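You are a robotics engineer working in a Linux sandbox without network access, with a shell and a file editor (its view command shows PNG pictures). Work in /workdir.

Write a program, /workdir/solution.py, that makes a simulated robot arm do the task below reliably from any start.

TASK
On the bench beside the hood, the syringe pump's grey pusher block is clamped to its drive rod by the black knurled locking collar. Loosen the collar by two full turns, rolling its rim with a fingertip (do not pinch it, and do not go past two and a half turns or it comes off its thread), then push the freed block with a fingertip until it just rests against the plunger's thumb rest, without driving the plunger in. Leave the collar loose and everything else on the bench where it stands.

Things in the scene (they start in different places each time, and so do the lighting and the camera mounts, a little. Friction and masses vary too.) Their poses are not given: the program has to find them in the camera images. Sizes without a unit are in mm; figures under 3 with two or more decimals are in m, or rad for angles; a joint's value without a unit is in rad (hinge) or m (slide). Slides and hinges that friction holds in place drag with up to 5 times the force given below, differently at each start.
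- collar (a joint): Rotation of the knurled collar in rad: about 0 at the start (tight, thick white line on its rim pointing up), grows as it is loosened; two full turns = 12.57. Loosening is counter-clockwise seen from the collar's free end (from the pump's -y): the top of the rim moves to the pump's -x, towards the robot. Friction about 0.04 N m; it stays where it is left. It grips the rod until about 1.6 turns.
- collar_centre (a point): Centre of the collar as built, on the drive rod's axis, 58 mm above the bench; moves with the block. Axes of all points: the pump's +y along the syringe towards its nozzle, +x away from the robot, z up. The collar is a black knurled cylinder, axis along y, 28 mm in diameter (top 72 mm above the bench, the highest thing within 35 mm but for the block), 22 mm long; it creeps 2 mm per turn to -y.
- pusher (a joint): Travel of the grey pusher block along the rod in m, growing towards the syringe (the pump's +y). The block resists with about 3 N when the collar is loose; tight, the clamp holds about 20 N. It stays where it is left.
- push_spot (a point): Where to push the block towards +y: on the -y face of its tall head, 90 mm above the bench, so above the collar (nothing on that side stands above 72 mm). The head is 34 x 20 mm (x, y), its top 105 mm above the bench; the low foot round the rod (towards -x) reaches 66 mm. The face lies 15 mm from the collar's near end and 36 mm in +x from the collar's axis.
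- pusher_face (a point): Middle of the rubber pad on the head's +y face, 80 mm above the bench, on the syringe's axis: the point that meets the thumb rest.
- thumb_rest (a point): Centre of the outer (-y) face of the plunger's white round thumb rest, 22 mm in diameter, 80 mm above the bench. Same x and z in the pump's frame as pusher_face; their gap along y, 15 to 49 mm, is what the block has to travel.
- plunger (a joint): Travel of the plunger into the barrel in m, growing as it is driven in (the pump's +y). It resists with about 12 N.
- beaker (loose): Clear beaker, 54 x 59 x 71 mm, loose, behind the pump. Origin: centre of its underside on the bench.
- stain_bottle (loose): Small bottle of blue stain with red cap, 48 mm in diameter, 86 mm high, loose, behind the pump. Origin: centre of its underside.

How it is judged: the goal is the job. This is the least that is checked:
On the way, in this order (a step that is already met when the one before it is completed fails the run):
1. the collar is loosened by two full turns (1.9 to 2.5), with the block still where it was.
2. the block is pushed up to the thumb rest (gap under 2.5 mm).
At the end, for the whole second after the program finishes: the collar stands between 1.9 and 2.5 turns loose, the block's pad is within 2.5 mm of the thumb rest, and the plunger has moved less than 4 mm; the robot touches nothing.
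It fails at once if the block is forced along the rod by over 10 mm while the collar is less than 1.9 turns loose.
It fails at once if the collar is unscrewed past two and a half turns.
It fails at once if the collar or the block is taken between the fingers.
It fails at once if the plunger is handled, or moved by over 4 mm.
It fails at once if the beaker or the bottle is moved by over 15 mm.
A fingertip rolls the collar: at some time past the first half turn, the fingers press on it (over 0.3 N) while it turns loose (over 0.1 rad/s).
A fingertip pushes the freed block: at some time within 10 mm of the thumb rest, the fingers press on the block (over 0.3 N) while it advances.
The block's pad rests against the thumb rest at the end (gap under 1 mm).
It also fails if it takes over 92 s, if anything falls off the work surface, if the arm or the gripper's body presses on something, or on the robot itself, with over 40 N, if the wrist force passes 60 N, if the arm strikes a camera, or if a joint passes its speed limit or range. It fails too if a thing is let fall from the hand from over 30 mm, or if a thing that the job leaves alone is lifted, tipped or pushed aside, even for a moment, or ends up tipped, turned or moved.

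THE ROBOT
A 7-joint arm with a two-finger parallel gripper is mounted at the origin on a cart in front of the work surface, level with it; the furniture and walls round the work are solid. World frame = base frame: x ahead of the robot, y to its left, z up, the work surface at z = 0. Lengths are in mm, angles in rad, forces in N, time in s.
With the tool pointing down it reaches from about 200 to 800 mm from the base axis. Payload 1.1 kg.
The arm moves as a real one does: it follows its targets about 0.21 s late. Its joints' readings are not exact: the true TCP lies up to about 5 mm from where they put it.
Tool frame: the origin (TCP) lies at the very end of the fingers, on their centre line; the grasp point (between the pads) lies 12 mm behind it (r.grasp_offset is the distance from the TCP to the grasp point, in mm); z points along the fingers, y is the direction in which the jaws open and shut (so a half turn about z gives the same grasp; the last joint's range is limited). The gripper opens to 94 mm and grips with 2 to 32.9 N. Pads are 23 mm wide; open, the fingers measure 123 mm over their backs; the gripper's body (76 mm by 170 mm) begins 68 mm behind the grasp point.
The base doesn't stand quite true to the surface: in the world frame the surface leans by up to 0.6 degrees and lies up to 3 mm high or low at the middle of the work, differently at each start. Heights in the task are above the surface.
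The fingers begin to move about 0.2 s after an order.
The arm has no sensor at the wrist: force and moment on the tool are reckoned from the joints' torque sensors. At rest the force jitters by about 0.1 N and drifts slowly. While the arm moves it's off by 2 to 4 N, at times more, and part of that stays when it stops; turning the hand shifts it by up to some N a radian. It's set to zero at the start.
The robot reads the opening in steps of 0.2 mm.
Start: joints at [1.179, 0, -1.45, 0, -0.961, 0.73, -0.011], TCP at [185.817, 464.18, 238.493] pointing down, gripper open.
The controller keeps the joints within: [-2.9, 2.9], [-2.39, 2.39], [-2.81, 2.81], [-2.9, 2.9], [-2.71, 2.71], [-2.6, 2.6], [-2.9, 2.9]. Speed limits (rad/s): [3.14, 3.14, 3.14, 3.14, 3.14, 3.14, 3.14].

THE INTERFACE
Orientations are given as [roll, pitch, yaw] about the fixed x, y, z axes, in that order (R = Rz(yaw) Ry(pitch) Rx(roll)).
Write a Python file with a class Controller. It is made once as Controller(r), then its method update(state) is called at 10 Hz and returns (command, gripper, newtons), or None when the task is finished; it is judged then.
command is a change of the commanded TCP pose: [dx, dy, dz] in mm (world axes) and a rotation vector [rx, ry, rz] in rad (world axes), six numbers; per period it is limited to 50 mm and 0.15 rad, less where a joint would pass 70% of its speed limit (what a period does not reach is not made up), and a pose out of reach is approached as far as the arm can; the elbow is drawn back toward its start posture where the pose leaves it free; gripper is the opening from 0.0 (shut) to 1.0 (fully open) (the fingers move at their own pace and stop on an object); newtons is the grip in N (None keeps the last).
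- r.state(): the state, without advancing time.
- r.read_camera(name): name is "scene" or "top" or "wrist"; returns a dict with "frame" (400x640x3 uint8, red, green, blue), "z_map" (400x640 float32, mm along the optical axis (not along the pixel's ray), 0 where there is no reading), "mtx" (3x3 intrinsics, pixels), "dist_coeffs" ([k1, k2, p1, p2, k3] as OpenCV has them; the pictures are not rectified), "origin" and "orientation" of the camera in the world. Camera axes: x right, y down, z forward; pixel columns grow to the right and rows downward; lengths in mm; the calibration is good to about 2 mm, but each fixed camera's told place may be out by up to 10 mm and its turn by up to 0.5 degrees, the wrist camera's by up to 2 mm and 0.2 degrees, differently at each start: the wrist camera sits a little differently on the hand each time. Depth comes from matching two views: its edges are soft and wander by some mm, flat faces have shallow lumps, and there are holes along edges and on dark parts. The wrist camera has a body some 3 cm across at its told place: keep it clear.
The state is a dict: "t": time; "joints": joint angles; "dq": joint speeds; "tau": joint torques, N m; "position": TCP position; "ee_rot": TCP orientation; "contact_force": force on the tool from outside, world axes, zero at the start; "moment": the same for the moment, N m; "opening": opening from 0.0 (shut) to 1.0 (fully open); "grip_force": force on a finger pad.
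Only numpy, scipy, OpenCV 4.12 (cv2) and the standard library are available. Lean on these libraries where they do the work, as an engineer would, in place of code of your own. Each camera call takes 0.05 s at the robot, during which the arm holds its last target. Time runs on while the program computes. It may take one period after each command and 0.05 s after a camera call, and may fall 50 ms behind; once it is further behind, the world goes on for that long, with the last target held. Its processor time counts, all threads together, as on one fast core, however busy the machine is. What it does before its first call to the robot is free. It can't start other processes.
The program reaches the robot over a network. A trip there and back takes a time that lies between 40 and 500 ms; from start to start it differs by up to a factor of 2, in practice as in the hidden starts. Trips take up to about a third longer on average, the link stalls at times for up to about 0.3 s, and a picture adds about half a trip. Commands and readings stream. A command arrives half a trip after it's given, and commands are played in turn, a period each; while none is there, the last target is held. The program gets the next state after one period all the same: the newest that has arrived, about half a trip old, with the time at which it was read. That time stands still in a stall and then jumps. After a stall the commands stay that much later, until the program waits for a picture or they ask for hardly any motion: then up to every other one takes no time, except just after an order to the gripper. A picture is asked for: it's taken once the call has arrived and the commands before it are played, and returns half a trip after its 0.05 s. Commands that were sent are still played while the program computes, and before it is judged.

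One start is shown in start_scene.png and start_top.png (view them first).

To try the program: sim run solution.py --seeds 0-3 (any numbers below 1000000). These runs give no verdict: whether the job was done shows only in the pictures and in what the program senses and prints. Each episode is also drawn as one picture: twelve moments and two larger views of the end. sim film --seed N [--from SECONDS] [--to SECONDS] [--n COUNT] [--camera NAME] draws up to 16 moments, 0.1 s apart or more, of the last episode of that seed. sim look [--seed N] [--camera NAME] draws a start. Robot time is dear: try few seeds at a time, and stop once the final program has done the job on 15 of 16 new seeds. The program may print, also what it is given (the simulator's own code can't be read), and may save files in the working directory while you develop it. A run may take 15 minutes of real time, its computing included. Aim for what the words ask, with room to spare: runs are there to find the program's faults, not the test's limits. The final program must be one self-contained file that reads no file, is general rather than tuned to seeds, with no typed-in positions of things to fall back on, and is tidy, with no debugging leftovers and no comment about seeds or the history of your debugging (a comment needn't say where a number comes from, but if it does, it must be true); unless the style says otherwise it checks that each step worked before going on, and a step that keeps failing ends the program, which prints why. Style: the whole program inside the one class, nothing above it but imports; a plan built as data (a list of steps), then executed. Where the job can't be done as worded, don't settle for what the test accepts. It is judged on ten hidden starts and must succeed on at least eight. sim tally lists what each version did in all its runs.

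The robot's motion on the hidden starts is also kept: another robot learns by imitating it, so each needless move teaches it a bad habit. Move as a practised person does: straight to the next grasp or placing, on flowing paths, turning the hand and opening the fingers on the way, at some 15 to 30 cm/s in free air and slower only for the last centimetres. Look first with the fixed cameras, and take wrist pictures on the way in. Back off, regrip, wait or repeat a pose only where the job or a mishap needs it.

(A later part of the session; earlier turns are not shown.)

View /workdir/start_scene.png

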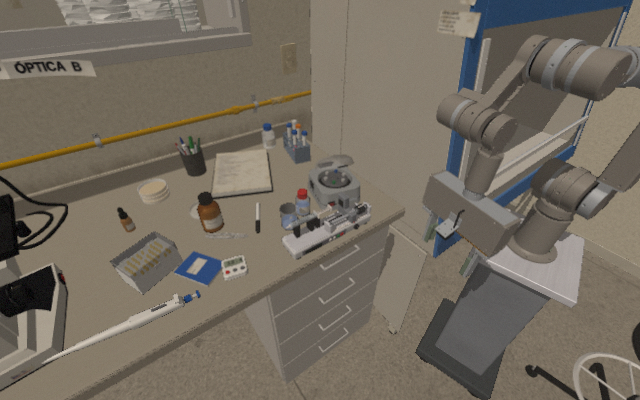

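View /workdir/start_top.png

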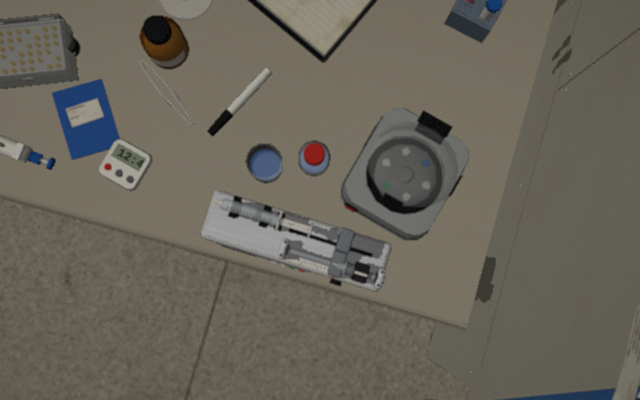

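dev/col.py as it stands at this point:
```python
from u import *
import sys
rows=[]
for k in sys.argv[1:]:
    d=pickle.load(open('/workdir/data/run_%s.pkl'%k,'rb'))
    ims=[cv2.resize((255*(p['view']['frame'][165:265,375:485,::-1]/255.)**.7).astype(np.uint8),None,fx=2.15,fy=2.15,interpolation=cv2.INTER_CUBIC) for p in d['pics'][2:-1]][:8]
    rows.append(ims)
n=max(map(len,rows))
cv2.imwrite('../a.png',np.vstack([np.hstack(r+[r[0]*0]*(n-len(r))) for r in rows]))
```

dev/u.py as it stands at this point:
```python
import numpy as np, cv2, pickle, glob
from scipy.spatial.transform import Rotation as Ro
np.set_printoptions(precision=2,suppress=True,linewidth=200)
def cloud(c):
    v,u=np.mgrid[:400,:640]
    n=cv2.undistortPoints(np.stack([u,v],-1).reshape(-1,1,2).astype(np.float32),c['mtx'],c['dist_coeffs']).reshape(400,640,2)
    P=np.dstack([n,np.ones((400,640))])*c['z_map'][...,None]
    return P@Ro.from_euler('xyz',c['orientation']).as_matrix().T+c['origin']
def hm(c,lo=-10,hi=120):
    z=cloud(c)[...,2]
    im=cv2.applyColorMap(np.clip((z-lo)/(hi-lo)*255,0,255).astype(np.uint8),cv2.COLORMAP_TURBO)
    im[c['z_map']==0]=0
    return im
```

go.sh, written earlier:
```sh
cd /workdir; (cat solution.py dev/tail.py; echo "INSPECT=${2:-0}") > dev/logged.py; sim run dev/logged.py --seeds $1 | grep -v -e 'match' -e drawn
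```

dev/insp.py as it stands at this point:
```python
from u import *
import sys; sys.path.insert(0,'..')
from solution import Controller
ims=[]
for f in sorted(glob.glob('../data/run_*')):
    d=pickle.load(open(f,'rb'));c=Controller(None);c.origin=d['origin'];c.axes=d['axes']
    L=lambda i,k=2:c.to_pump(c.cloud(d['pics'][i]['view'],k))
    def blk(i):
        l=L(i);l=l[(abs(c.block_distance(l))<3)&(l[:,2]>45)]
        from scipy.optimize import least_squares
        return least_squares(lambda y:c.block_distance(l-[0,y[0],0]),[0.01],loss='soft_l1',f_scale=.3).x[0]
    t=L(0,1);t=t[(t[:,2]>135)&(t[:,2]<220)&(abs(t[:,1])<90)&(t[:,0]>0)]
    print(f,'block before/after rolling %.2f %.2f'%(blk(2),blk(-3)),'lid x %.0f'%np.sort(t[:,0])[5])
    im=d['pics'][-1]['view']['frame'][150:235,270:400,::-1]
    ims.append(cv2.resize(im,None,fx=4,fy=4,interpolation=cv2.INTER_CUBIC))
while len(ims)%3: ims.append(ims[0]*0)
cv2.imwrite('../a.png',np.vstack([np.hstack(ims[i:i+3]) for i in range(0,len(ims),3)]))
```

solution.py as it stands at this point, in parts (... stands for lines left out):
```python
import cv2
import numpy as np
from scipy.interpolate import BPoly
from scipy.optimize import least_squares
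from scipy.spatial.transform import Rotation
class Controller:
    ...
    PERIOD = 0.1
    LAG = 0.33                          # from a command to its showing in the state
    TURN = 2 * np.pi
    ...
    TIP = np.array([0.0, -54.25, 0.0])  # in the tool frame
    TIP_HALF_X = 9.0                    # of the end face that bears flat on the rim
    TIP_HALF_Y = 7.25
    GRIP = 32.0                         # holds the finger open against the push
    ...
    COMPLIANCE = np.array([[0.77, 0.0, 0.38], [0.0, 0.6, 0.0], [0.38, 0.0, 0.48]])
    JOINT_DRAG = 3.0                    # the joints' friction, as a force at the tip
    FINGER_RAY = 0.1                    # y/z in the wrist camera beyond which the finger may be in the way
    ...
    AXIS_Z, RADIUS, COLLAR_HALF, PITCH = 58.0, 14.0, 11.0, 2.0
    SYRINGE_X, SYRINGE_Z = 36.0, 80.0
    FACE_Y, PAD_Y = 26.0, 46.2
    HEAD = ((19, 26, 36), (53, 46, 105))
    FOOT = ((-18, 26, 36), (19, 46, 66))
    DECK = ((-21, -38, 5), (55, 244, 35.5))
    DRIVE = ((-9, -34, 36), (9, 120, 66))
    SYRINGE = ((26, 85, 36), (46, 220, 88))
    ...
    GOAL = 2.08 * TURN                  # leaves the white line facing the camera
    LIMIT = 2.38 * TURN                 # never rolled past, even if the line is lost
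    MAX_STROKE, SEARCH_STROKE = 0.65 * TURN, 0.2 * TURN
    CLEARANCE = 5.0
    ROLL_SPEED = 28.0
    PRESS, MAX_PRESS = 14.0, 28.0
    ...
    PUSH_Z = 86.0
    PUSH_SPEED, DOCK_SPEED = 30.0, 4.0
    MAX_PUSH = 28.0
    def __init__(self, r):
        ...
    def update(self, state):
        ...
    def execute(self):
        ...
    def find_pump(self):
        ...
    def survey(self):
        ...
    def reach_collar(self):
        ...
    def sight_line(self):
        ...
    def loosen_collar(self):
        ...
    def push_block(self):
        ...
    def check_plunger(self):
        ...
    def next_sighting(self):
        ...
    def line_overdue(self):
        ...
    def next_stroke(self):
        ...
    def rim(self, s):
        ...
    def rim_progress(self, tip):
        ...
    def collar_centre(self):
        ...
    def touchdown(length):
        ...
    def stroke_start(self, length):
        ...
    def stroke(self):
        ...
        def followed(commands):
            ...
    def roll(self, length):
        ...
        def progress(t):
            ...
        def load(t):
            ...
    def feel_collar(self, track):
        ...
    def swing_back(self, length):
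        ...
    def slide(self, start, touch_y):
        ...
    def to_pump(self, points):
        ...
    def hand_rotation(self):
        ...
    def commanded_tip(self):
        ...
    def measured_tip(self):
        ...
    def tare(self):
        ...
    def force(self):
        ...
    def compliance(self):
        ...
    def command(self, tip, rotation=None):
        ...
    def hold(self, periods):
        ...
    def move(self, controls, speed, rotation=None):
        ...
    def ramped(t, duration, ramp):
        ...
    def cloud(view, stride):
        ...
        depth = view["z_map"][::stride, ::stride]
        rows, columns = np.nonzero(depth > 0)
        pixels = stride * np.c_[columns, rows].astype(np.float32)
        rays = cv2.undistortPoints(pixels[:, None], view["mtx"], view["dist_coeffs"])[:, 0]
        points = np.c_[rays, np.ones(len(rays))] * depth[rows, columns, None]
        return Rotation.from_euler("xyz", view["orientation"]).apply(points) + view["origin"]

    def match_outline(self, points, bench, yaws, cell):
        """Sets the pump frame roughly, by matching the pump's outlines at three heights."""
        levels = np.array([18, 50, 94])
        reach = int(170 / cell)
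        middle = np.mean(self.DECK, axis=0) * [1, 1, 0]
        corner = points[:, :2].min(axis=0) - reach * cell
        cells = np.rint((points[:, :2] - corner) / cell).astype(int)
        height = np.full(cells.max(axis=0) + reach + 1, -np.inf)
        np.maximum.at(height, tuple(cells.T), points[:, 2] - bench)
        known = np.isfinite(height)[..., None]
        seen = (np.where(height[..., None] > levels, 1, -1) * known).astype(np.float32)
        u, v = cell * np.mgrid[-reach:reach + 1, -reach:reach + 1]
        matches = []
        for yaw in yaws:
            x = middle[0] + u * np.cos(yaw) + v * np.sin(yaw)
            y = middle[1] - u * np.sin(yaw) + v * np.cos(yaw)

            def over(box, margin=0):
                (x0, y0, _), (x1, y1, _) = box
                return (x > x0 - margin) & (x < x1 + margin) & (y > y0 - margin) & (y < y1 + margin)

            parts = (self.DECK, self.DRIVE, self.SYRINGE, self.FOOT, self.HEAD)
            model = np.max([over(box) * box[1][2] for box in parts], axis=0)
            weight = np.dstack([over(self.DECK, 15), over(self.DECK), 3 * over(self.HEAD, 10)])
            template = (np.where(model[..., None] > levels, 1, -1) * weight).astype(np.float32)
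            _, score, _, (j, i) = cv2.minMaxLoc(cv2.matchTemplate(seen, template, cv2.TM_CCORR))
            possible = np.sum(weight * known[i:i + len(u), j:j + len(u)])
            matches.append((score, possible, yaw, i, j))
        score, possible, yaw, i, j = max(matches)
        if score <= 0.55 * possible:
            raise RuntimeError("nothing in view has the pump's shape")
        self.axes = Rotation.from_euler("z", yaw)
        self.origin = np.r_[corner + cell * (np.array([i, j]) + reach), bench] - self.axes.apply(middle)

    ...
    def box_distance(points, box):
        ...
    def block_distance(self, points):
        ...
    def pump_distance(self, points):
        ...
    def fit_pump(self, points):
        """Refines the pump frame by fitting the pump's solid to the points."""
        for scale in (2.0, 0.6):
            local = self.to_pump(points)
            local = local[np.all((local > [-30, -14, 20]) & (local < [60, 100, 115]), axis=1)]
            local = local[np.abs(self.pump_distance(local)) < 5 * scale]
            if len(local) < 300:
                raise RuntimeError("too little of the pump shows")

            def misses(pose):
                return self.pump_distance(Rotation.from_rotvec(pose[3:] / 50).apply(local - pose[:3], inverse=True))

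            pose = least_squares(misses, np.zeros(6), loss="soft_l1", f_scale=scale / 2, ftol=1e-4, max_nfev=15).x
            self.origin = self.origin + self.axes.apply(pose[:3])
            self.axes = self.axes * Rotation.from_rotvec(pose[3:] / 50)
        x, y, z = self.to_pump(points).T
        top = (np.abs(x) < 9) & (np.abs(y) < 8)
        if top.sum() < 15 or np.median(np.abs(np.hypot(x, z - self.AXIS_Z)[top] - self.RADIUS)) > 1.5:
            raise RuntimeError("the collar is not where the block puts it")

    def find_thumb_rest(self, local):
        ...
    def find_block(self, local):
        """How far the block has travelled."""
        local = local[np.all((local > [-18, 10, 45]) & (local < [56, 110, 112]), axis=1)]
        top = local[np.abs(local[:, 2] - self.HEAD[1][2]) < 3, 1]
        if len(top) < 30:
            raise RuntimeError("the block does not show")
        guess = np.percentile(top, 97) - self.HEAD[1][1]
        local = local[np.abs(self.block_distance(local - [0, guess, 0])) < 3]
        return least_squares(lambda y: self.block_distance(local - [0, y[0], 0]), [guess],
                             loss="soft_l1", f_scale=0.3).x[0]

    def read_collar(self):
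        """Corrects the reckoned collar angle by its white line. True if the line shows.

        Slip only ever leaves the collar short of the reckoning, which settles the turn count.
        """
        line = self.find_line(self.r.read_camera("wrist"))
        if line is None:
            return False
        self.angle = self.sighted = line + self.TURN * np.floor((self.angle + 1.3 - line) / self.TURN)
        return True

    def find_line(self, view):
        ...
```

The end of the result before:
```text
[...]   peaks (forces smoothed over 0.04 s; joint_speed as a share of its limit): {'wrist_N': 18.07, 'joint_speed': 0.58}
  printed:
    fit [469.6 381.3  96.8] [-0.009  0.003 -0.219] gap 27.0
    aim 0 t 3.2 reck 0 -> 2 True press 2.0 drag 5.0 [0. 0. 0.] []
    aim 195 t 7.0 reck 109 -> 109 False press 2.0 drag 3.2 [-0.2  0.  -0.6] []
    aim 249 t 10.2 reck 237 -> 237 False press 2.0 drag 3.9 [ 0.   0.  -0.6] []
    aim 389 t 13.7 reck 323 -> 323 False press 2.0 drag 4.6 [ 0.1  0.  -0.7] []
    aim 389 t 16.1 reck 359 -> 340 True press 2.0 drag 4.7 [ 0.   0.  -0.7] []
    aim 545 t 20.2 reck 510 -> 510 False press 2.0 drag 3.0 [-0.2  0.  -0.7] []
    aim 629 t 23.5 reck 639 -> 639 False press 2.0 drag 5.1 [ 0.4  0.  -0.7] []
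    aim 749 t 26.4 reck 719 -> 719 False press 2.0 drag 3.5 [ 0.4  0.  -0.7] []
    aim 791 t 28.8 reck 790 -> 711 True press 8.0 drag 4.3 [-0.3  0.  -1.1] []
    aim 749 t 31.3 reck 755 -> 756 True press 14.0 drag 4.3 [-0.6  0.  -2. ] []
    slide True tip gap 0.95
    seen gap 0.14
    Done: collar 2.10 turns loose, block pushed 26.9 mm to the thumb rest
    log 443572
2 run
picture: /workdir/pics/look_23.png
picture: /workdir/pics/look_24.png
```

```bash
cd /workdir; python3 - <<'E'
import cv2,numpy as np
ims=[]
for i in range(1,25):
    im=cv2.resize(cv2.imread('pics/look_%d.png'%i),(640,400))[140:320,150:450]
    im=cv2.resize(im,None,fx=1.55,fy=1.55,interpolation=cv2.INTER_CUBIC);cv2.putText(im,str(19+i),(5,270),0,.8,(0,255,255),2);ims.append(im)
cv2.imwrite('a.png',np.vstack([np.hstack(ims[i:i+4]) for i in range(0,24,4)]))
E
cat solution.py | sed -n 1,270p
```

View /workdir/a.png

```text
import cv2
import numpy as np
from scipy.interpolate import BPoly
from scipy.optimize import least_squares
from scipy.spatial.transform import Rotation


class Controller:
    """Loosens the syringe pump's collar, then pushes the block up to the thumb rest.

    The hand points down and stays open, its jaws along the drive rod. Only the finger
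    on the syringe's side works, so nothing is pinched and the wrist camera sees the
    collar. "Tip" is the middle of that finger's end face.

    Units are mm, N, s and rad. The pump frame has the pump's axes, and its origin on
    the bench under the centre of the collar as first seen.
    """

    PERIOD = 0.1
    LAG = 0.33                          # from a command to its showing in the state
    TURN = 2 * np.pi

    # Hand and arm
    TIP = np.array([0.0, -54.25, 0.0])  # in the tool frame
    TIP_HALF_X = 9.0                    # of the end face that bears flat on the rim
    TIP_HALF_Y = 7.25
    GRIP = 32.0                         # holds the finger open against the push
    # How far the tip gives under load, mm/N, in radial, tangential and vertical axes.
    COMPLIANCE = np.array([[0.77, 0.0, 0.38], [0.0, 0.6, 0.0], [0.38, 0.0, 0.48]])

    JOINT_DRAG = 3.0                    # the joints' friction, as a force at the tip
    FINGER_RAY = 0.1                    # y/z in the wrist camera beyond which the finger may be in the way

    # Pump; boxes are (lowest corner, highest corner)
    AXIS_Z, RADIUS, COLLAR_HALF, PITCH = 58.0, 14.0, 11.0, 2.0
    SYRINGE_X, SYRINGE_Z = 36.0, 80.0
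    FACE_Y, PAD_Y = 26.0, 46.2
    HEAD = ((19, 26, 36), (53, 46, 105))
    FOOT = ((-18, 26, 36), (19, 46, 66))
    DECK = ((-21, -38, 5), (55, 244, 35.5))
    DRIVE = ((-9, -34, 36), (9, 120, 66))
    SYRINGE = ((26, 85, 36), (46, 220, 88))

    # Rolling
    GOAL = 2.08 * TURN                  # leaves the white line facing the camera
    LIMIT = 2.38 * TURN                 # never rolled past, even if the line is lost
    MAX_STROKE, SEARCH_STROKE = 0.65 * TURN, 0.2 * TURN
    CLEARANCE = 5.0
    ROLL_SPEED = 28.0
    PRESS, MAX_PRESS = 14.0, 28.0

    # Pushing
    PUSH_Z = 86.0
    PUSH_SPEED, DOCK_SPEED = 30.0, 4.0
    MAX_PUSH = 28.0

    def __init__(self, r):
        self.r = r
        self.state = None
        self.fresh = True                       # false while the link stalls
        self.position = self.rotation = None    # commanded TCP pose
        self.origin = self.axes = None          # pump frame
        self.bias = np.zeros(3)                 # of the force reading
        self.rest_y = None                      # thumb rest's face in the pump frame
        self.angle = 0.0                        # collar; reckoned while its line is hidden
        self.sighted = 0.0                      # collar, when its line last showed
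        self.resistance = np.inf                # force that slides the block
        self.travel = 0.0                       # block
        self.press = self.PRESS
        self.drag = 5.0                         # force along the rim that turns the collar
        self.felt = np.zeros(3)                 # where the collar is felt, less where it is seen
        self.plan = [
            # what, how, attempts
            ("find the pump", self.find_pump, 3),
            ("measure the collar, block and thumb rest", self.survey, 3),
            ("reach the collar", self.reach_collar, 1),
            ("read the collar's angle", self.sight_line, 3),
            ("loosen the collar", self.loosen_collar, 1),
            ("push the block to the thumb rest", self.push_block, 3),
            ("leave the plunger where it was", self.check_plunger, 1),
        ]
        self.commands = self.execute()

    def update(self, state):
        self.fresh = self.state is None or state["t"] > self.state["t"]
        self.state = state
        if self.position is None:
            self.position = np.array(state["position"], float)
            self.rotation = Rotation.from_euler("xyz", state["ee_rot"])
        return next(self.commands, None)

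    def execute(self):
        """Runs the plan. A step yields commands, and raises RuntimeError if it did not work."""
        for what, step, attempts in self.plan:
            for _ in range(attempts):
                try:
                    yield from step()
                    break
                except RuntimeError as error:
                    why = error
            else:
                print(f"Stopped: could not {what}: {why}")
                return
        print(f"Done: collar {self.angle / self.TURN:.2f} turns loose, "
              f"block pushed {self.travel:.1f} mm to the thumb rest")

    # ------------------------------------------------------------------ steps

    def find_pump(self):
        points = self.cloud(self.r.read_camera("top"), 2)
        points = points[np.abs(points[:, 2]) < 300]
        counts, edges = np.histogram(points[:, 2], 60, (-300, 300))
        level = edges[counts.argmax()] + 5
        bench = np.median(points[np.abs(points[:, 2] - level) < 15, 2])
        self.match_outline(points, bench, np.radians(np.arange(-90, 91, 4)), 5.0)
        yield from ()

    def survey(self):
        yield from self.move([[30, 8, 138]], 190, self.hand_rotation())
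        yield from self.hold(1)
        points = self.cloud(self.r.read_camera("wrist"), 2)
        local = self.to_pump(points)
        near = np.all((local > [-70, -90, -25]) & (local < [85, 220, 122]), axis=1)
        points, height = points[near], local[near, 2]
        deck = points[np.abs(height - self.DECK[1][2]) < 17, 2]
        if len(deck) < 300:
            raise RuntimeError("the pump is not under the wrist camera")
        yaws = self.axes.as_euler("xyz")[2] + np.radians(np.arange(-8, 9, 2))
        self.match_outline(points, np.median(deck) - self.DECK[1][2], yaws, 2.5)
        self.fit_pump(points)
        self.rest_y = self.find_thumb_rest(self.to_pump(points))

    def reach_collar(self):
        start = self.stroke_start(self.next_stroke())
        above = [start[0], start[1] - 3, self.commanded_tip()[2] - 10]
        yield from self.move([above, start], 110, self.hand_rotation())

    def sight_line(self):
        yield from self.hold(1)
        if not self.read_collar():
            raise RuntimeError("the white line on the collar does not show")

    def loosen_collar(self):
        while self.state["t"] < 72:
            if self.angle > self.LIMIT - 0.4:
                raise RuntimeError("its white line is lost, and another stroke might unscrew it")
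            yield from self.stroke()
            reckoned = self.angle
            if self.read_collar() and self.angle >= 2 * self.TURN:
                return
            if self.line_overdue() or self.angle < reckoned - 0.6:
                self.press = min(self.press + 6, self.MAX_PRESS)
        raise RuntimeError(f"the finger keeps slipping, at {self.angle / self.TURN:.2f} turns at most")

    def push_block(self):
        touch_y = self.FACE_Y + self.travel - self.TIP_HALF_Y
        start = np.array([self.SYRINGE_X - 3, touch_y - 5, self.PUSH_Z])
        yield from self.move([start - [0, 6, 0], start], 80)
        stopped = yield from self.slide(start, touch_y)
        back = self.measured_tip() - [0, 10, 0]
        yield from self.move([back - [0, 3, 0], back, back + [0, 0, 50]], 90)
        yield from self.hold(2)
        self.travel = self.find_block(self.to_pump(self.cloud(self.r.read_camera("wrist"), 2)))
        gap = self.rest_y - self.PAD_Y - self.travel
        if gap > (2.0 if stopped else 0.0):
            raise RuntimeError(f"the block stands {gap:.1f} mm short")

    def check_plunger(self):
        driven = self.travel + self.PAD_Y - self.rest_y
        if driven > 2.5:
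            raise RuntimeError(f"the block has driven it in by {driven:.1f} mm")
        yield from ()

    # ---------------------------------------------------------------- rolling

    def next_sighting(self):
        """The collar angle at which to stop with the line in view, once in each turn."""
        return self.GOAL if self.sighted > self.TURN / 2 else self.GOAL - self.TURN

    def line_overdue(self):
        return self.angle > max(self.sighted, self.next_sighting() - 1.0)

    def next_stroke(self):
        """Length of the next stroke: even ones up to the next sighting, short ones if that is overdue."""
        if self.line_overdue():
            angle = min(self.SEARCH_STROKE, self.LIMIT - self.angle)
        else:
            left = max(self.next_sighting() - self.angle, 0.1)
            angle = left / np.ceil(left / self.MAX_STROKE)
        return max(self.RADIUS * angle, 2.0)

    def rim(self, s):
        """Tip position, outward normal and heading after rolling s from mid-stroke.

        The tip's leading edge rides up the far side of the rim, its flat end crosses
        the top, and its trailing edge rides down the near side.
        """
        flat = np.clip(s, -self.TIP_HALF_X, self.TIP_HALF_X)
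        a = (s - flat) / self.RADIUS
        normal = np.array([-np.sin(a), 0, np.cos(a)])
        heading = np.array([-np.cos(a), 0, -np.sin(a)])
        return self.collar_centre() + self.felt + self.RADIUS * normal - [flat, 0, 0], normal, heading

    def rim_progress(self, tip):
        """The s of the rim pose nearest to a tip position."""
        x, _, z = tip - self.collar_centre() - self.felt
        flat = np.clip(-x, -self.TIP_HALF_X, self.TIP_HALF_X)
        return flat + self.RADIUS * np.arctan2(-x - flat, z)

    def collar_centre(self):
        return np.array([0, -self.PITCH * self.angle / self.TURN, self.AXIS_Z])

    @staticmethod
    def touchdown(length):
        """Where a stroke begins: even a short one well behind the collar, so as not to hide it."""
        return -max(length / 2, 22.0)

    def stroke_start(self, length):
        tip, normal, _ = self.rim(self.touchdown(length))
        return tip + self.CLEARANCE * normal

    def stroke(self):
        """Rolls once and swings back, reckoning the collar's angle from the tip's travel while it presses."""
        before, track = self.angle, []

        def followed(commands):
            for command in commands:
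                tip = self.measured_tip()
                on_rim, normal, _ = self.rim(self.rim_progress(tip))
                if self.fresh and self.force() @ normal > 3 and (tip - on_rim) @ normal < 3:
                    track.append(tip)
                    self.angle = before + np.ptp([self.rim_progress(point) for point in track]) / self.RADIUS
                yield command

        yield from followed(self.roll(self.next_stroke()))
        if len(track) < 3:
            self.felt -= 2 * self.rim(self.touchdown(0))[1]
        else:
            self.feel_collar(track)
        yield from followed(self.swing_back(self.next_stroke()))
        if np.linalg.norm(self.felt) > 8:
            raise RuntimeError("the finger does not meet it where the camera saw it")

    def roll(self, length):
        """Presses on the rim, rolls it and lets go.

        The arm is a spring: the target lies off the rim by the deflection that makes the
        wanted force, which is trimmed to hold the pressure and to leave none along the rod.
        """
        first = self.touchdown(length)
        compliance = self.compliance()
        begin = 0.6
        end = begin + length / self.ROLL_SPEED + 0.3

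        def progress(t):
            return first + length * self.ramped(t - begin, end - begin, 0.3)

        def load(t):
            return np.interp(t, [0.2, 0.7, end, end + 0.3], [0, 1, 1, 0])

        extra_press = side = behind = 0.0
        for t in np.arange(1, round((end + 0.3) / self.PERIOD) + 1) * self.PERIOD:
            if t < 0.55:
                self.tare()
            force = self.force()
            if np.linalg.norm(force) > 45:
                return
            if self.fresh and t > begin + self.LAG:
                s = self.rim_progress(self.measured_tip())
                _, normal, heading = self.rim(s)
```

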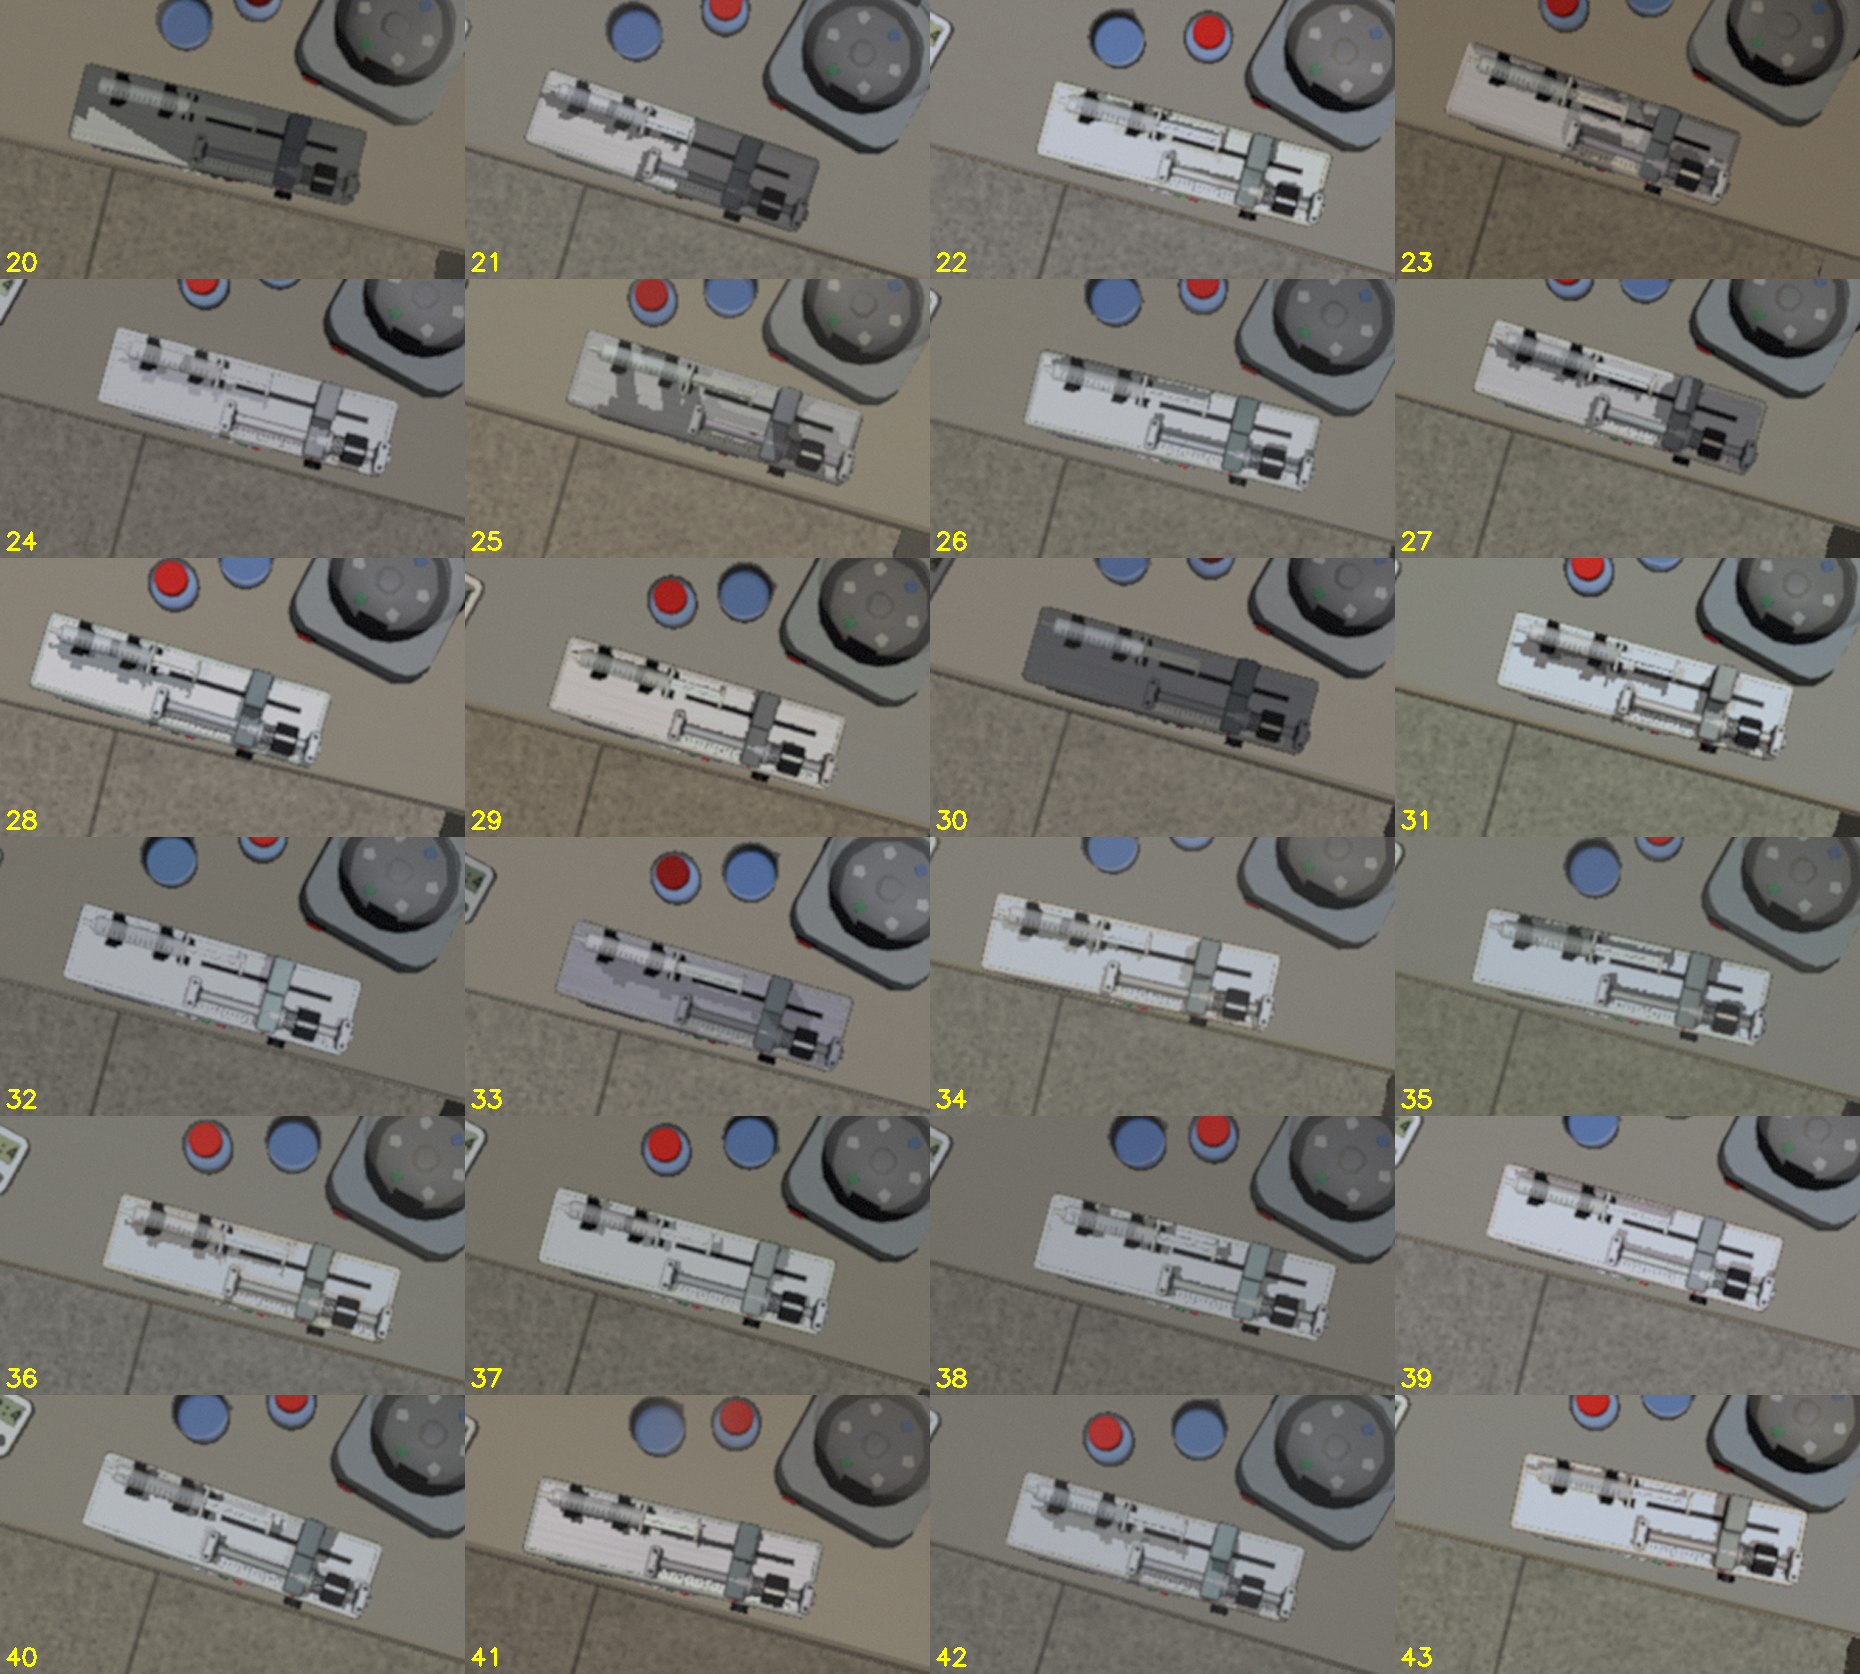

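```bash
cd /workdir; sed -i 's/# never rolled past, even if the line is lost/# no stroke aims past this, even if the line is lost/' solution.py
python3 - <<'E'
s=open('/workdir/solution.py').read()
s=s.replace("0.48]])\n\n    JOINT","0.48]])\n    JOINT")
s=s.replace("Slip only ever leaves the collar short of the reckoning, which settles the turn count.","Slip can leave the collar far short of the reckoning but not far past it, which settles the turn.")
open('/workdir/solution.py','w').write(s)
E
mv data/run_* data/old; sh dev/go.sh 20,30,38,43 1; cd dev; python3 insp.py; cp ../a.png ../b.png; python3 col.py $(ls ../data | grep run_ | tr -dc '0-9\n')
```

View /workdir/a.png

View /workdir/b.png

```text
seed 20: ran (27.02 s, 0.18 s of it while the program computed)
  peaks (forces smoothed over 0.04 s; joint_speed as a share of its limit): {'wrist_N': 20.71, 'joint_speed': 0.6}
  printed:
    fit [459.9 382.3  99.3] [-0.006  0.001 -0.258] gap 27.1
    aim 0 t 3.4 reck 0 -> 7 True press 14.0 drag 5.0 [0. 0. 0.] []
    aim 198 t 7.3 reck 162 -> 162 False press 14.0 drag 3.1 [ 0.2  0.  -2.8] []
    aim 389 t 11.7 reck 399 -> 409 True press 14.0 drag 4.6 [ 0.5  0.  -2.8] []
    aim 579 t 15.3 reck 561 -> 561 False press 14.0 drag 3.6 [ 0.3  0.  -2.8] []
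    aim 749 t 19.1 reck 751 -> 754 True press 14.0 drag 5.0 [ 0.6  0.  -3. ] []
    slide True tip gap -0.03
    seen gap 1.07
    Done: collar 2.09 turns loose, block pushed 26.0 mm to the thumb rest
    log 472404
seed 30: ran (26.32 s, 0.19 s of it while the program computed)
  peaks (forces smoothed over 0.04 s; joint_speed as a share of its limit): {'wrist_N': 23.19, 'joint_speed': 0.59}
  printed:
    fit [461.7 382.8  95.2] [-0.005 -0.002 -0.249] gap 33.3
    aim 0 t 3.2 reck 0 -> 4 True press 14.0 drag 5.0 [0. 0. 0.] []
    aim 196 t 7.1 reck 210 -> 210 False press 14.0 drag 4.9 [-0.2  0.  -0.8] []
    aim 389 t 10.9 reck 387 -> 377 True press 14.0 drag 5.3 [ 0.1  0.  -0.9] []
    aim 563 t 14.7 reck 568 -> 568 False press 14.0 drag 4.1 [-0.2  0.  -1. ] []
    aim 749 t 18.4 reck 738 -> 743 True press 14.0 drag 4.3 [-0.1  0.  -0.9] []
    slide True tip gap 0.43
    seen gap 0.87
    Done: collar 2.06 turns loose, block pushed 32.5 mm to the thumb rest
    log 427821
seed 38: ran (25.87 s, 0.22 s of it while the program computed)
  peaks (forces smoothed over 0.04 s; joint_speed as a share of its limit): {'wrist_N': 20.31, 'joint_speed': 0.59}
  printed:
    fit [465.4 374.7  97.1] [-0.009 -0.001 -0.244] gap 28.4
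    aim 0 t 3.4 reck 0 -> 0 True press 14.0 drag 5.0 [0. 0. 0.] []
    aim 195 t 7.2 reck 194 -> 194 False press 14.0 drag 4.2 [-0.6  0.  -1.3] []
    aim 389 t 11.2 reck 407 -> 404 True press 14.0 drag 4.5 [-1.   0.  -1.2] []
    aim 576 t 15.0 reck 574 -> 574 False press 14.0 drag 4.8 [-0.7  0.  -1.3] []
    aim 749 t 18.7 reck 761 -> 758 True press 14.0 drag 4.1 [-1.3  0.  -1.1] []
    slide True tip gap 1.70
    seen gap 1.13
    Done: collar 2.11 turns loose, block pushed 27.3 mm to the thumb rest
    log 449369
seed 43: ran (4.98 s, 0.23 s of it while the program computed)
  peaks (forces smoothed over 0.04 s; joint_speed as a share of its limit): {'wrist_N': 0.45, 'joint_speed': 0.6}
  printed:
    Stopped: could not measure the collar, block and thumb rest: nothing in view has the pump's shape
    log 473379
4 run
../data/run_427821.pkl block before/after rolling -0.17 -0.18 lid x 98
../data/run_449369.pkl block before/after rolling -0.37 -0.20 lid x 105
../data/run_472404.pkl block before/after rolling -0.50 -0.45 lid x 100
../data/run_473379.pkl block before/after rolling 1.35 1.29 lid x 89
```

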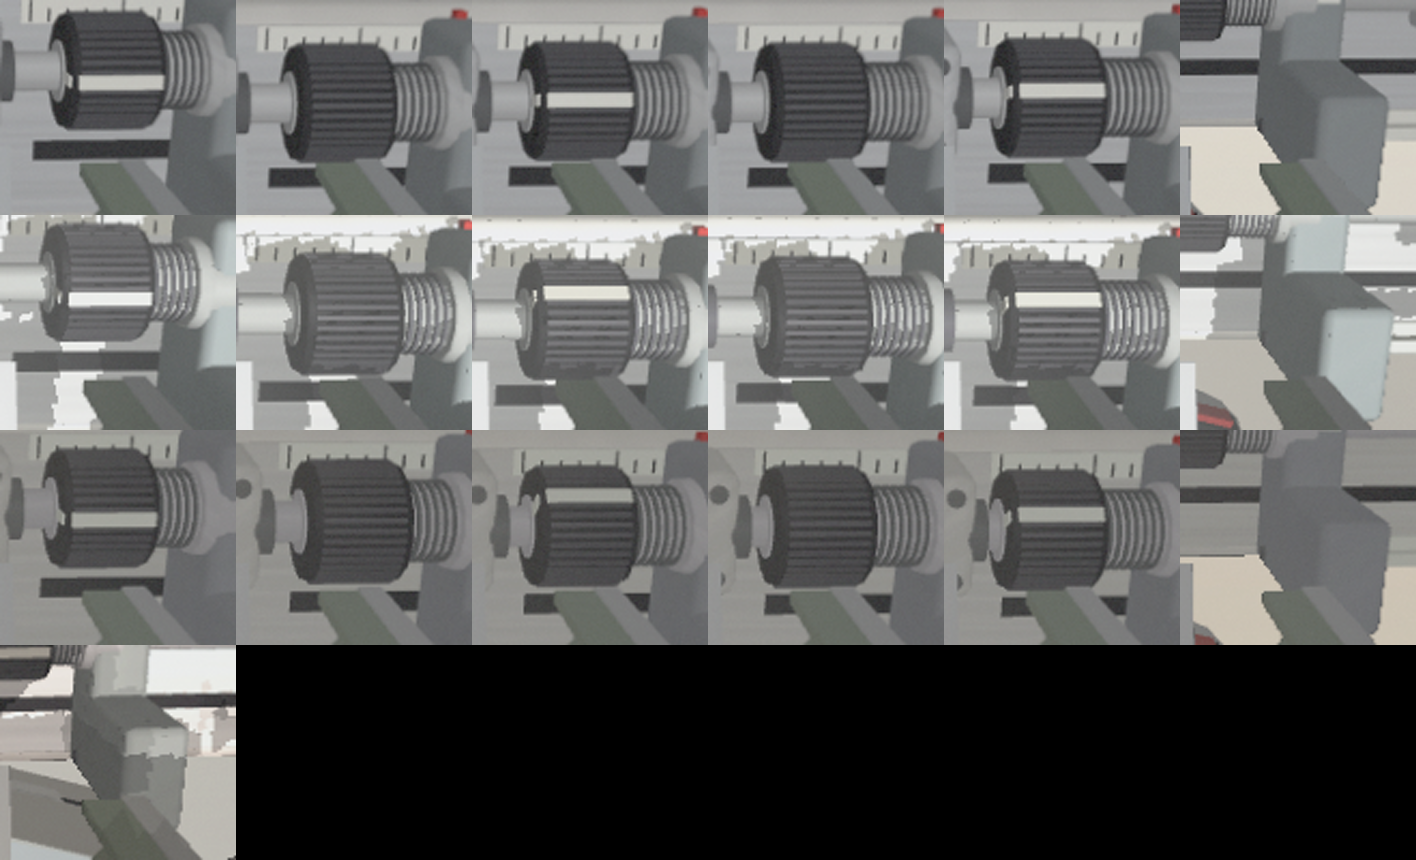

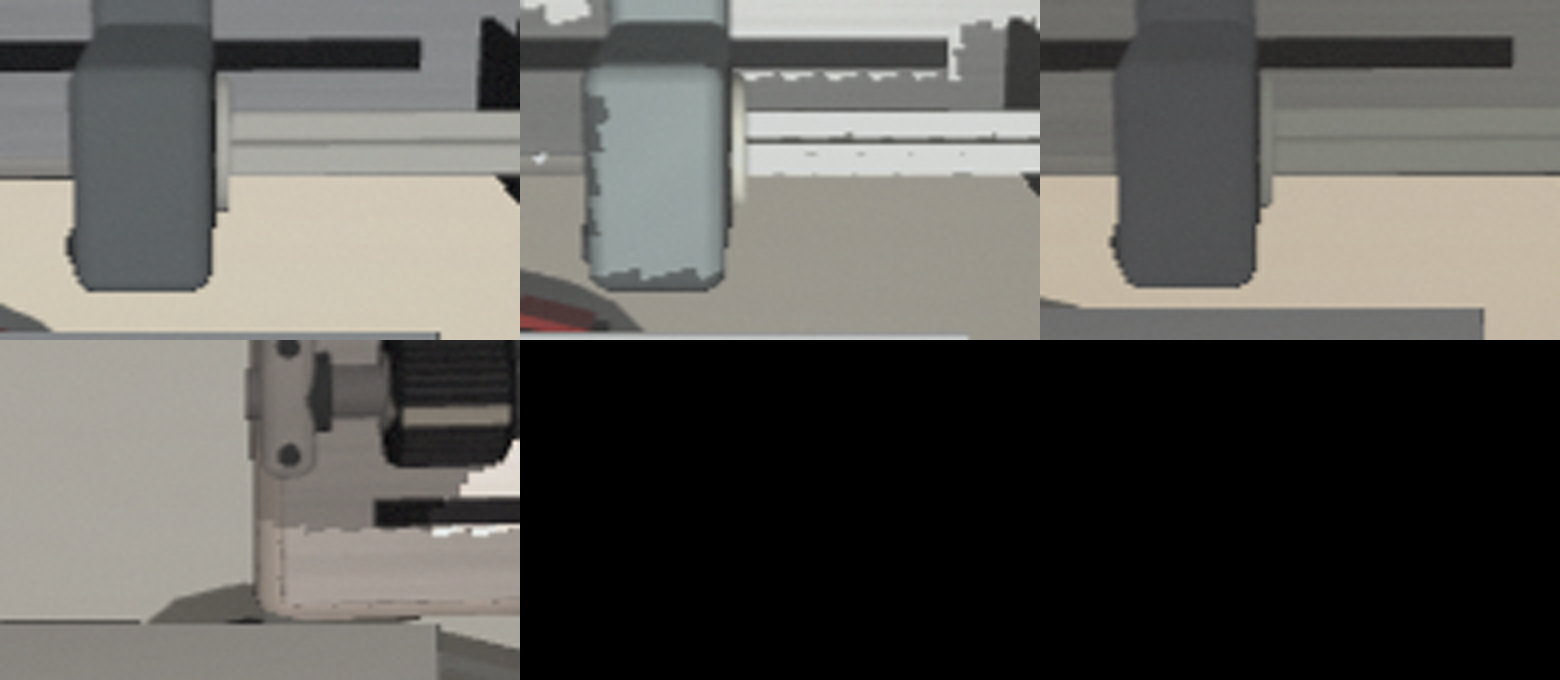

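```bash
cd /workdir/dev; cat > sv.py <<'E'
from u import *
s=open('../solution.py').read().replace("        if score <= 0.","        self.q=score/possible\n        if score <= 0.");exec(s)
class R:
    def read_camera(s,n): return s.v
for f in sorted(glob.glob('../data/run_*')+glob.glob('../data/old/run_*')):
    d=pickle.load(open(f,'rb'));r=R();c=Controller(r);r.v=d['pics'][0]['view'];list(c.find_pump());o=c.origin;q=c.q
    c.move=c.hold=lambda *a:();r.v=d['pics'][1]['view']
    try: list(c.survey())
    except RuntimeError as e: print(e)
    print(f[-10:],o,o-c.origin,'q %.2f %.2f'%(q,c.q),c.rest_y and '%.2f'%(c.rest_y-c.PAD_Y-d['travel']))
E
python3 sv.py
```

```text
443572.pkl [464.68 387.6   99.64] [-4.96  6.28  2.8 ] q 0.74 0.78 0.14
443794.pkl [458.97 426.99  99.08] [2.84 8.83 0.34] q 0.76 0.80 0.41
444238.pkl [448.77 388.01  89.44] [-8.7  -1.27 -3.01] q 0.75 0.78 0.36
451562.pkl [467.57 412.47  88.95] [ 4.06 -4.35 -5.07] q 0.73 0.79 0.74
455317.pkl [466.89 413.13 102.09] [ 2.15 -4.26  5.12] q 0.76 0.82 -0.06
459698.pkl [469.94 376.68 101.6 ] [10.18 -2.21  6.15] q 0.76 0.82 0.19
461587.pkl [483.38 382.1  102.92] [14.    3.58  4.51] q 0.74 0.81 -0.21
462136.pkl [460.59 358.28  98.44] [  0.19 -12.92   3.34] q 0.73 0.78 -0.09
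465947.pkl [463.98 412.68 102.3 ] [ 3.3  -2.77  3.93] q 0.80 0.80 -0.15
468117.pkl [471.72 376.6  105.43] [ 7.12 -8.19  3.29] q 0.71 0.80 0.54
474526.pkl [463.62 371.88 102.9 ] [-0.79  0.13  4.45] q 0.76 0.82 0.50
478025.pkl [464.79 368.94 107.28] [ 6.01 -0.72  7.59] q 0.77 0.80 0.19
483681.pkl [481.16 413.81 106.9 ] [17.9  -1.01  8.51] q 0.76 0.83 0.17
484318.pkl [458.1  394.15  97.72] [-4.45 -0.87 -3.3 ] q 0.74 0.81 -0.49
484912.pkl [463.36 431.09  97.03] [-6.41 11.61 -0.04] q 0.72 0.78 -0.58
427821.pkl [455.38 373.68  96.04] [-6.28 -9.07  0.82] q 0.74 0.81 0.87
449369.pkl [470.94 377.91 102.22] [5.57 3.24 5.09] q 0.74 0.80 1.13
472404.pkl [460.25 367.87 115.75] [  0.37 -14.42  16.41] q 0.76 0.71 1.07
nothing in view has the pump's shape
473379.pkl [465.71 355.04 117.6 ] [0. 0. 0.] q 0.75 0.33 None
```

```bash
cd /workdir; python3 - <<'E'
s=open('solution.py').read()
def between(a,b,new):
    global s
    i=s.index(a);j=s.index(b,i);s=s[:i]+new+s[j:]
between("        counts, edges = np.histogram","        self.match_outline(points, bench","        bench = self.commonest_height(points)\n")
between("        local = self.to_pump(points)\n        near","        if len(deck)",'''        points = points[self.within(self.to_pump(points), ((-70, -90, -45), (85, 220, 128)))]
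        deck = points[self.within(self.to_pump(points), ((-10, -20, -5), (45, 200, 75)))]
''')
s=s.replace("np.median(deck) - self.DECK","self.commonest_height(deck) - self.DECK")
s=s.replace("np.all((local > [-30, -14, 20]) & (local < [60, 100, 115]), axis=1)","self.within(local, ((-30, -14, 20), (60, 100, 115)))")
s=s.replace("np.all((local > [-18, 10, 45]) & (local < [56, 110, 112]), axis=1)","self.within(local, ((-18, 10, 45), (56, 110, 112)))")
s=s.replace("    def match_outline(",'''    @staticmethod
    def within(points, box):
        return np.all((points > box[0]) & (points < box[1]), axis=1)

    @staticmethod
    def commonest_height(points):
        """Height of the largest level surface among the points."""
        z = np.sort(points[:, 2])
        counts = np.searchsorted(z, z + 8) - np.arange(len(z))
        return z[counts.argmax() + counts.max() // 2]

    def match_outline(''')
s=s.replace("26.0, 46.2","26.0, 46.5")
open('solution.py','w').write(s)
E
cd dev; python3 sv.py; cd ..; mv data/run_* data/old; sh dev/go.sh 43 1;  mv data/run_* data/old
```

```text
443572.pkl [464.68 387.6   99.67] [-4.96  6.28  2.82] q 0.74 0.77 -0.16
443794.pkl [458.97 426.99  98.93] [2.84 8.83 0.19] q 0.76 0.80 0.11
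444238.pkl [448.77 388.01  89.39] [-8.7  -1.27 -3.07] q 0.75 0.78 0.06
451562.pkl [467.57 412.47  88.92] [ 4.06 -4.35 -5.09] q 0.73 0.79 0.45
455317.pkl [466.89 413.13 101.24] [ 2.15 -4.26  4.28] q 0.76 0.82 -0.36
459698.pkl [469.94 376.68 100.81] [10.18 -2.21  5.35] q 0.75 0.82 -0.11
461587.pkl [483.38 382.1  102.35] [14.    3.58  3.94] q 0.74 0.81 -0.52
462136.pkl [460.59 358.28  98.1 ] [  0.19 -12.92   3.  ] q 0.73 0.78 -0.39
465947.pkl [463.98 412.68 101.79] [ 3.3  -2.78  3.42] q 0.80 0.79 -0.45
468117.pkl [471.72 376.6  104.94] [ 7.12 -8.19  2.8 ] q 0.69 0.80 0.24
474526.pkl [463.62 371.88 102.3 ] [-0.79  0.13  3.85] q 0.75 0.82 0.20
478025.pkl [464.79 368.94 107.  ] [ 6.02 -0.74  7.31] q 0.77 0.80 -0.11
483681.pkl [474.58 416.93 106.4 ] [11.31  2.12  8.01] q 0.76 0.83 -0.13
484318.pkl [458.1  394.15  97.47] [-4.45 -0.87 -3.55] q 0.74 0.81 -0.79
484912.pkl [463.36 431.09  96.85] [-6.41 11.61 -0.21] q 0.72 0.77 -0.88
427821.pkl [455.38 373.68  95.67] [-6.28 -9.07  0.46] q 0.74 0.81 0.57
449369.pkl [470.94 377.91 101.53] [5.56 3.25 4.4 ] q 0.74 0.79 0.83
472404.pkl [460.25 372.87 115.68] [ 0.26 -9.37 16.38] q 0.76 0.80 0.77
473379.pkl [465.71 355.04 117.3 ] [ 0.4  -0.37 18.15] q 0.75 0.79 32.21
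seed 43: ran (25.94 s, 0.21 s of it while the program computed)
  peaks (forces smoothed over 0.04 s; joint_speed as a share of its limit): {'wrist_N': 21.04, 'joint_speed': 0.6}
  printed:
    fit [465.3 355.4  99.1] [-0.005  0.002 -0.223] gap 32.3
    aim 0 t 3.4 reck 0 -> -8 True press 14.0 drag 5.0 [0. 0. 0.] []
    aim 190 t 7.2 reck 205 -> 205 False press 14.0 drag 3.0 [ 1.2  0.  -0.9] []
    aim 389 t 11.0 reck 392 -> 385 True press 14.0 drag 3.6 [ 1.7  0.  -1. ] []
    aim 567 t 14.8 reck 575 -> 575 False press 14.0 drag 5.0 [ 1.6  0.  -0.9] []
    aim 749 t 18.5 reck 772 -> 767 True press 14.0 drag 6.6 [ 1.6  0.  -1. ] []
    slide True tip gap 0.28
    seen gap 0.25
    Done: collar 2.13 turns loose, block pushed 32.0 mm to the thumb rest
    log 473379
1 run
```

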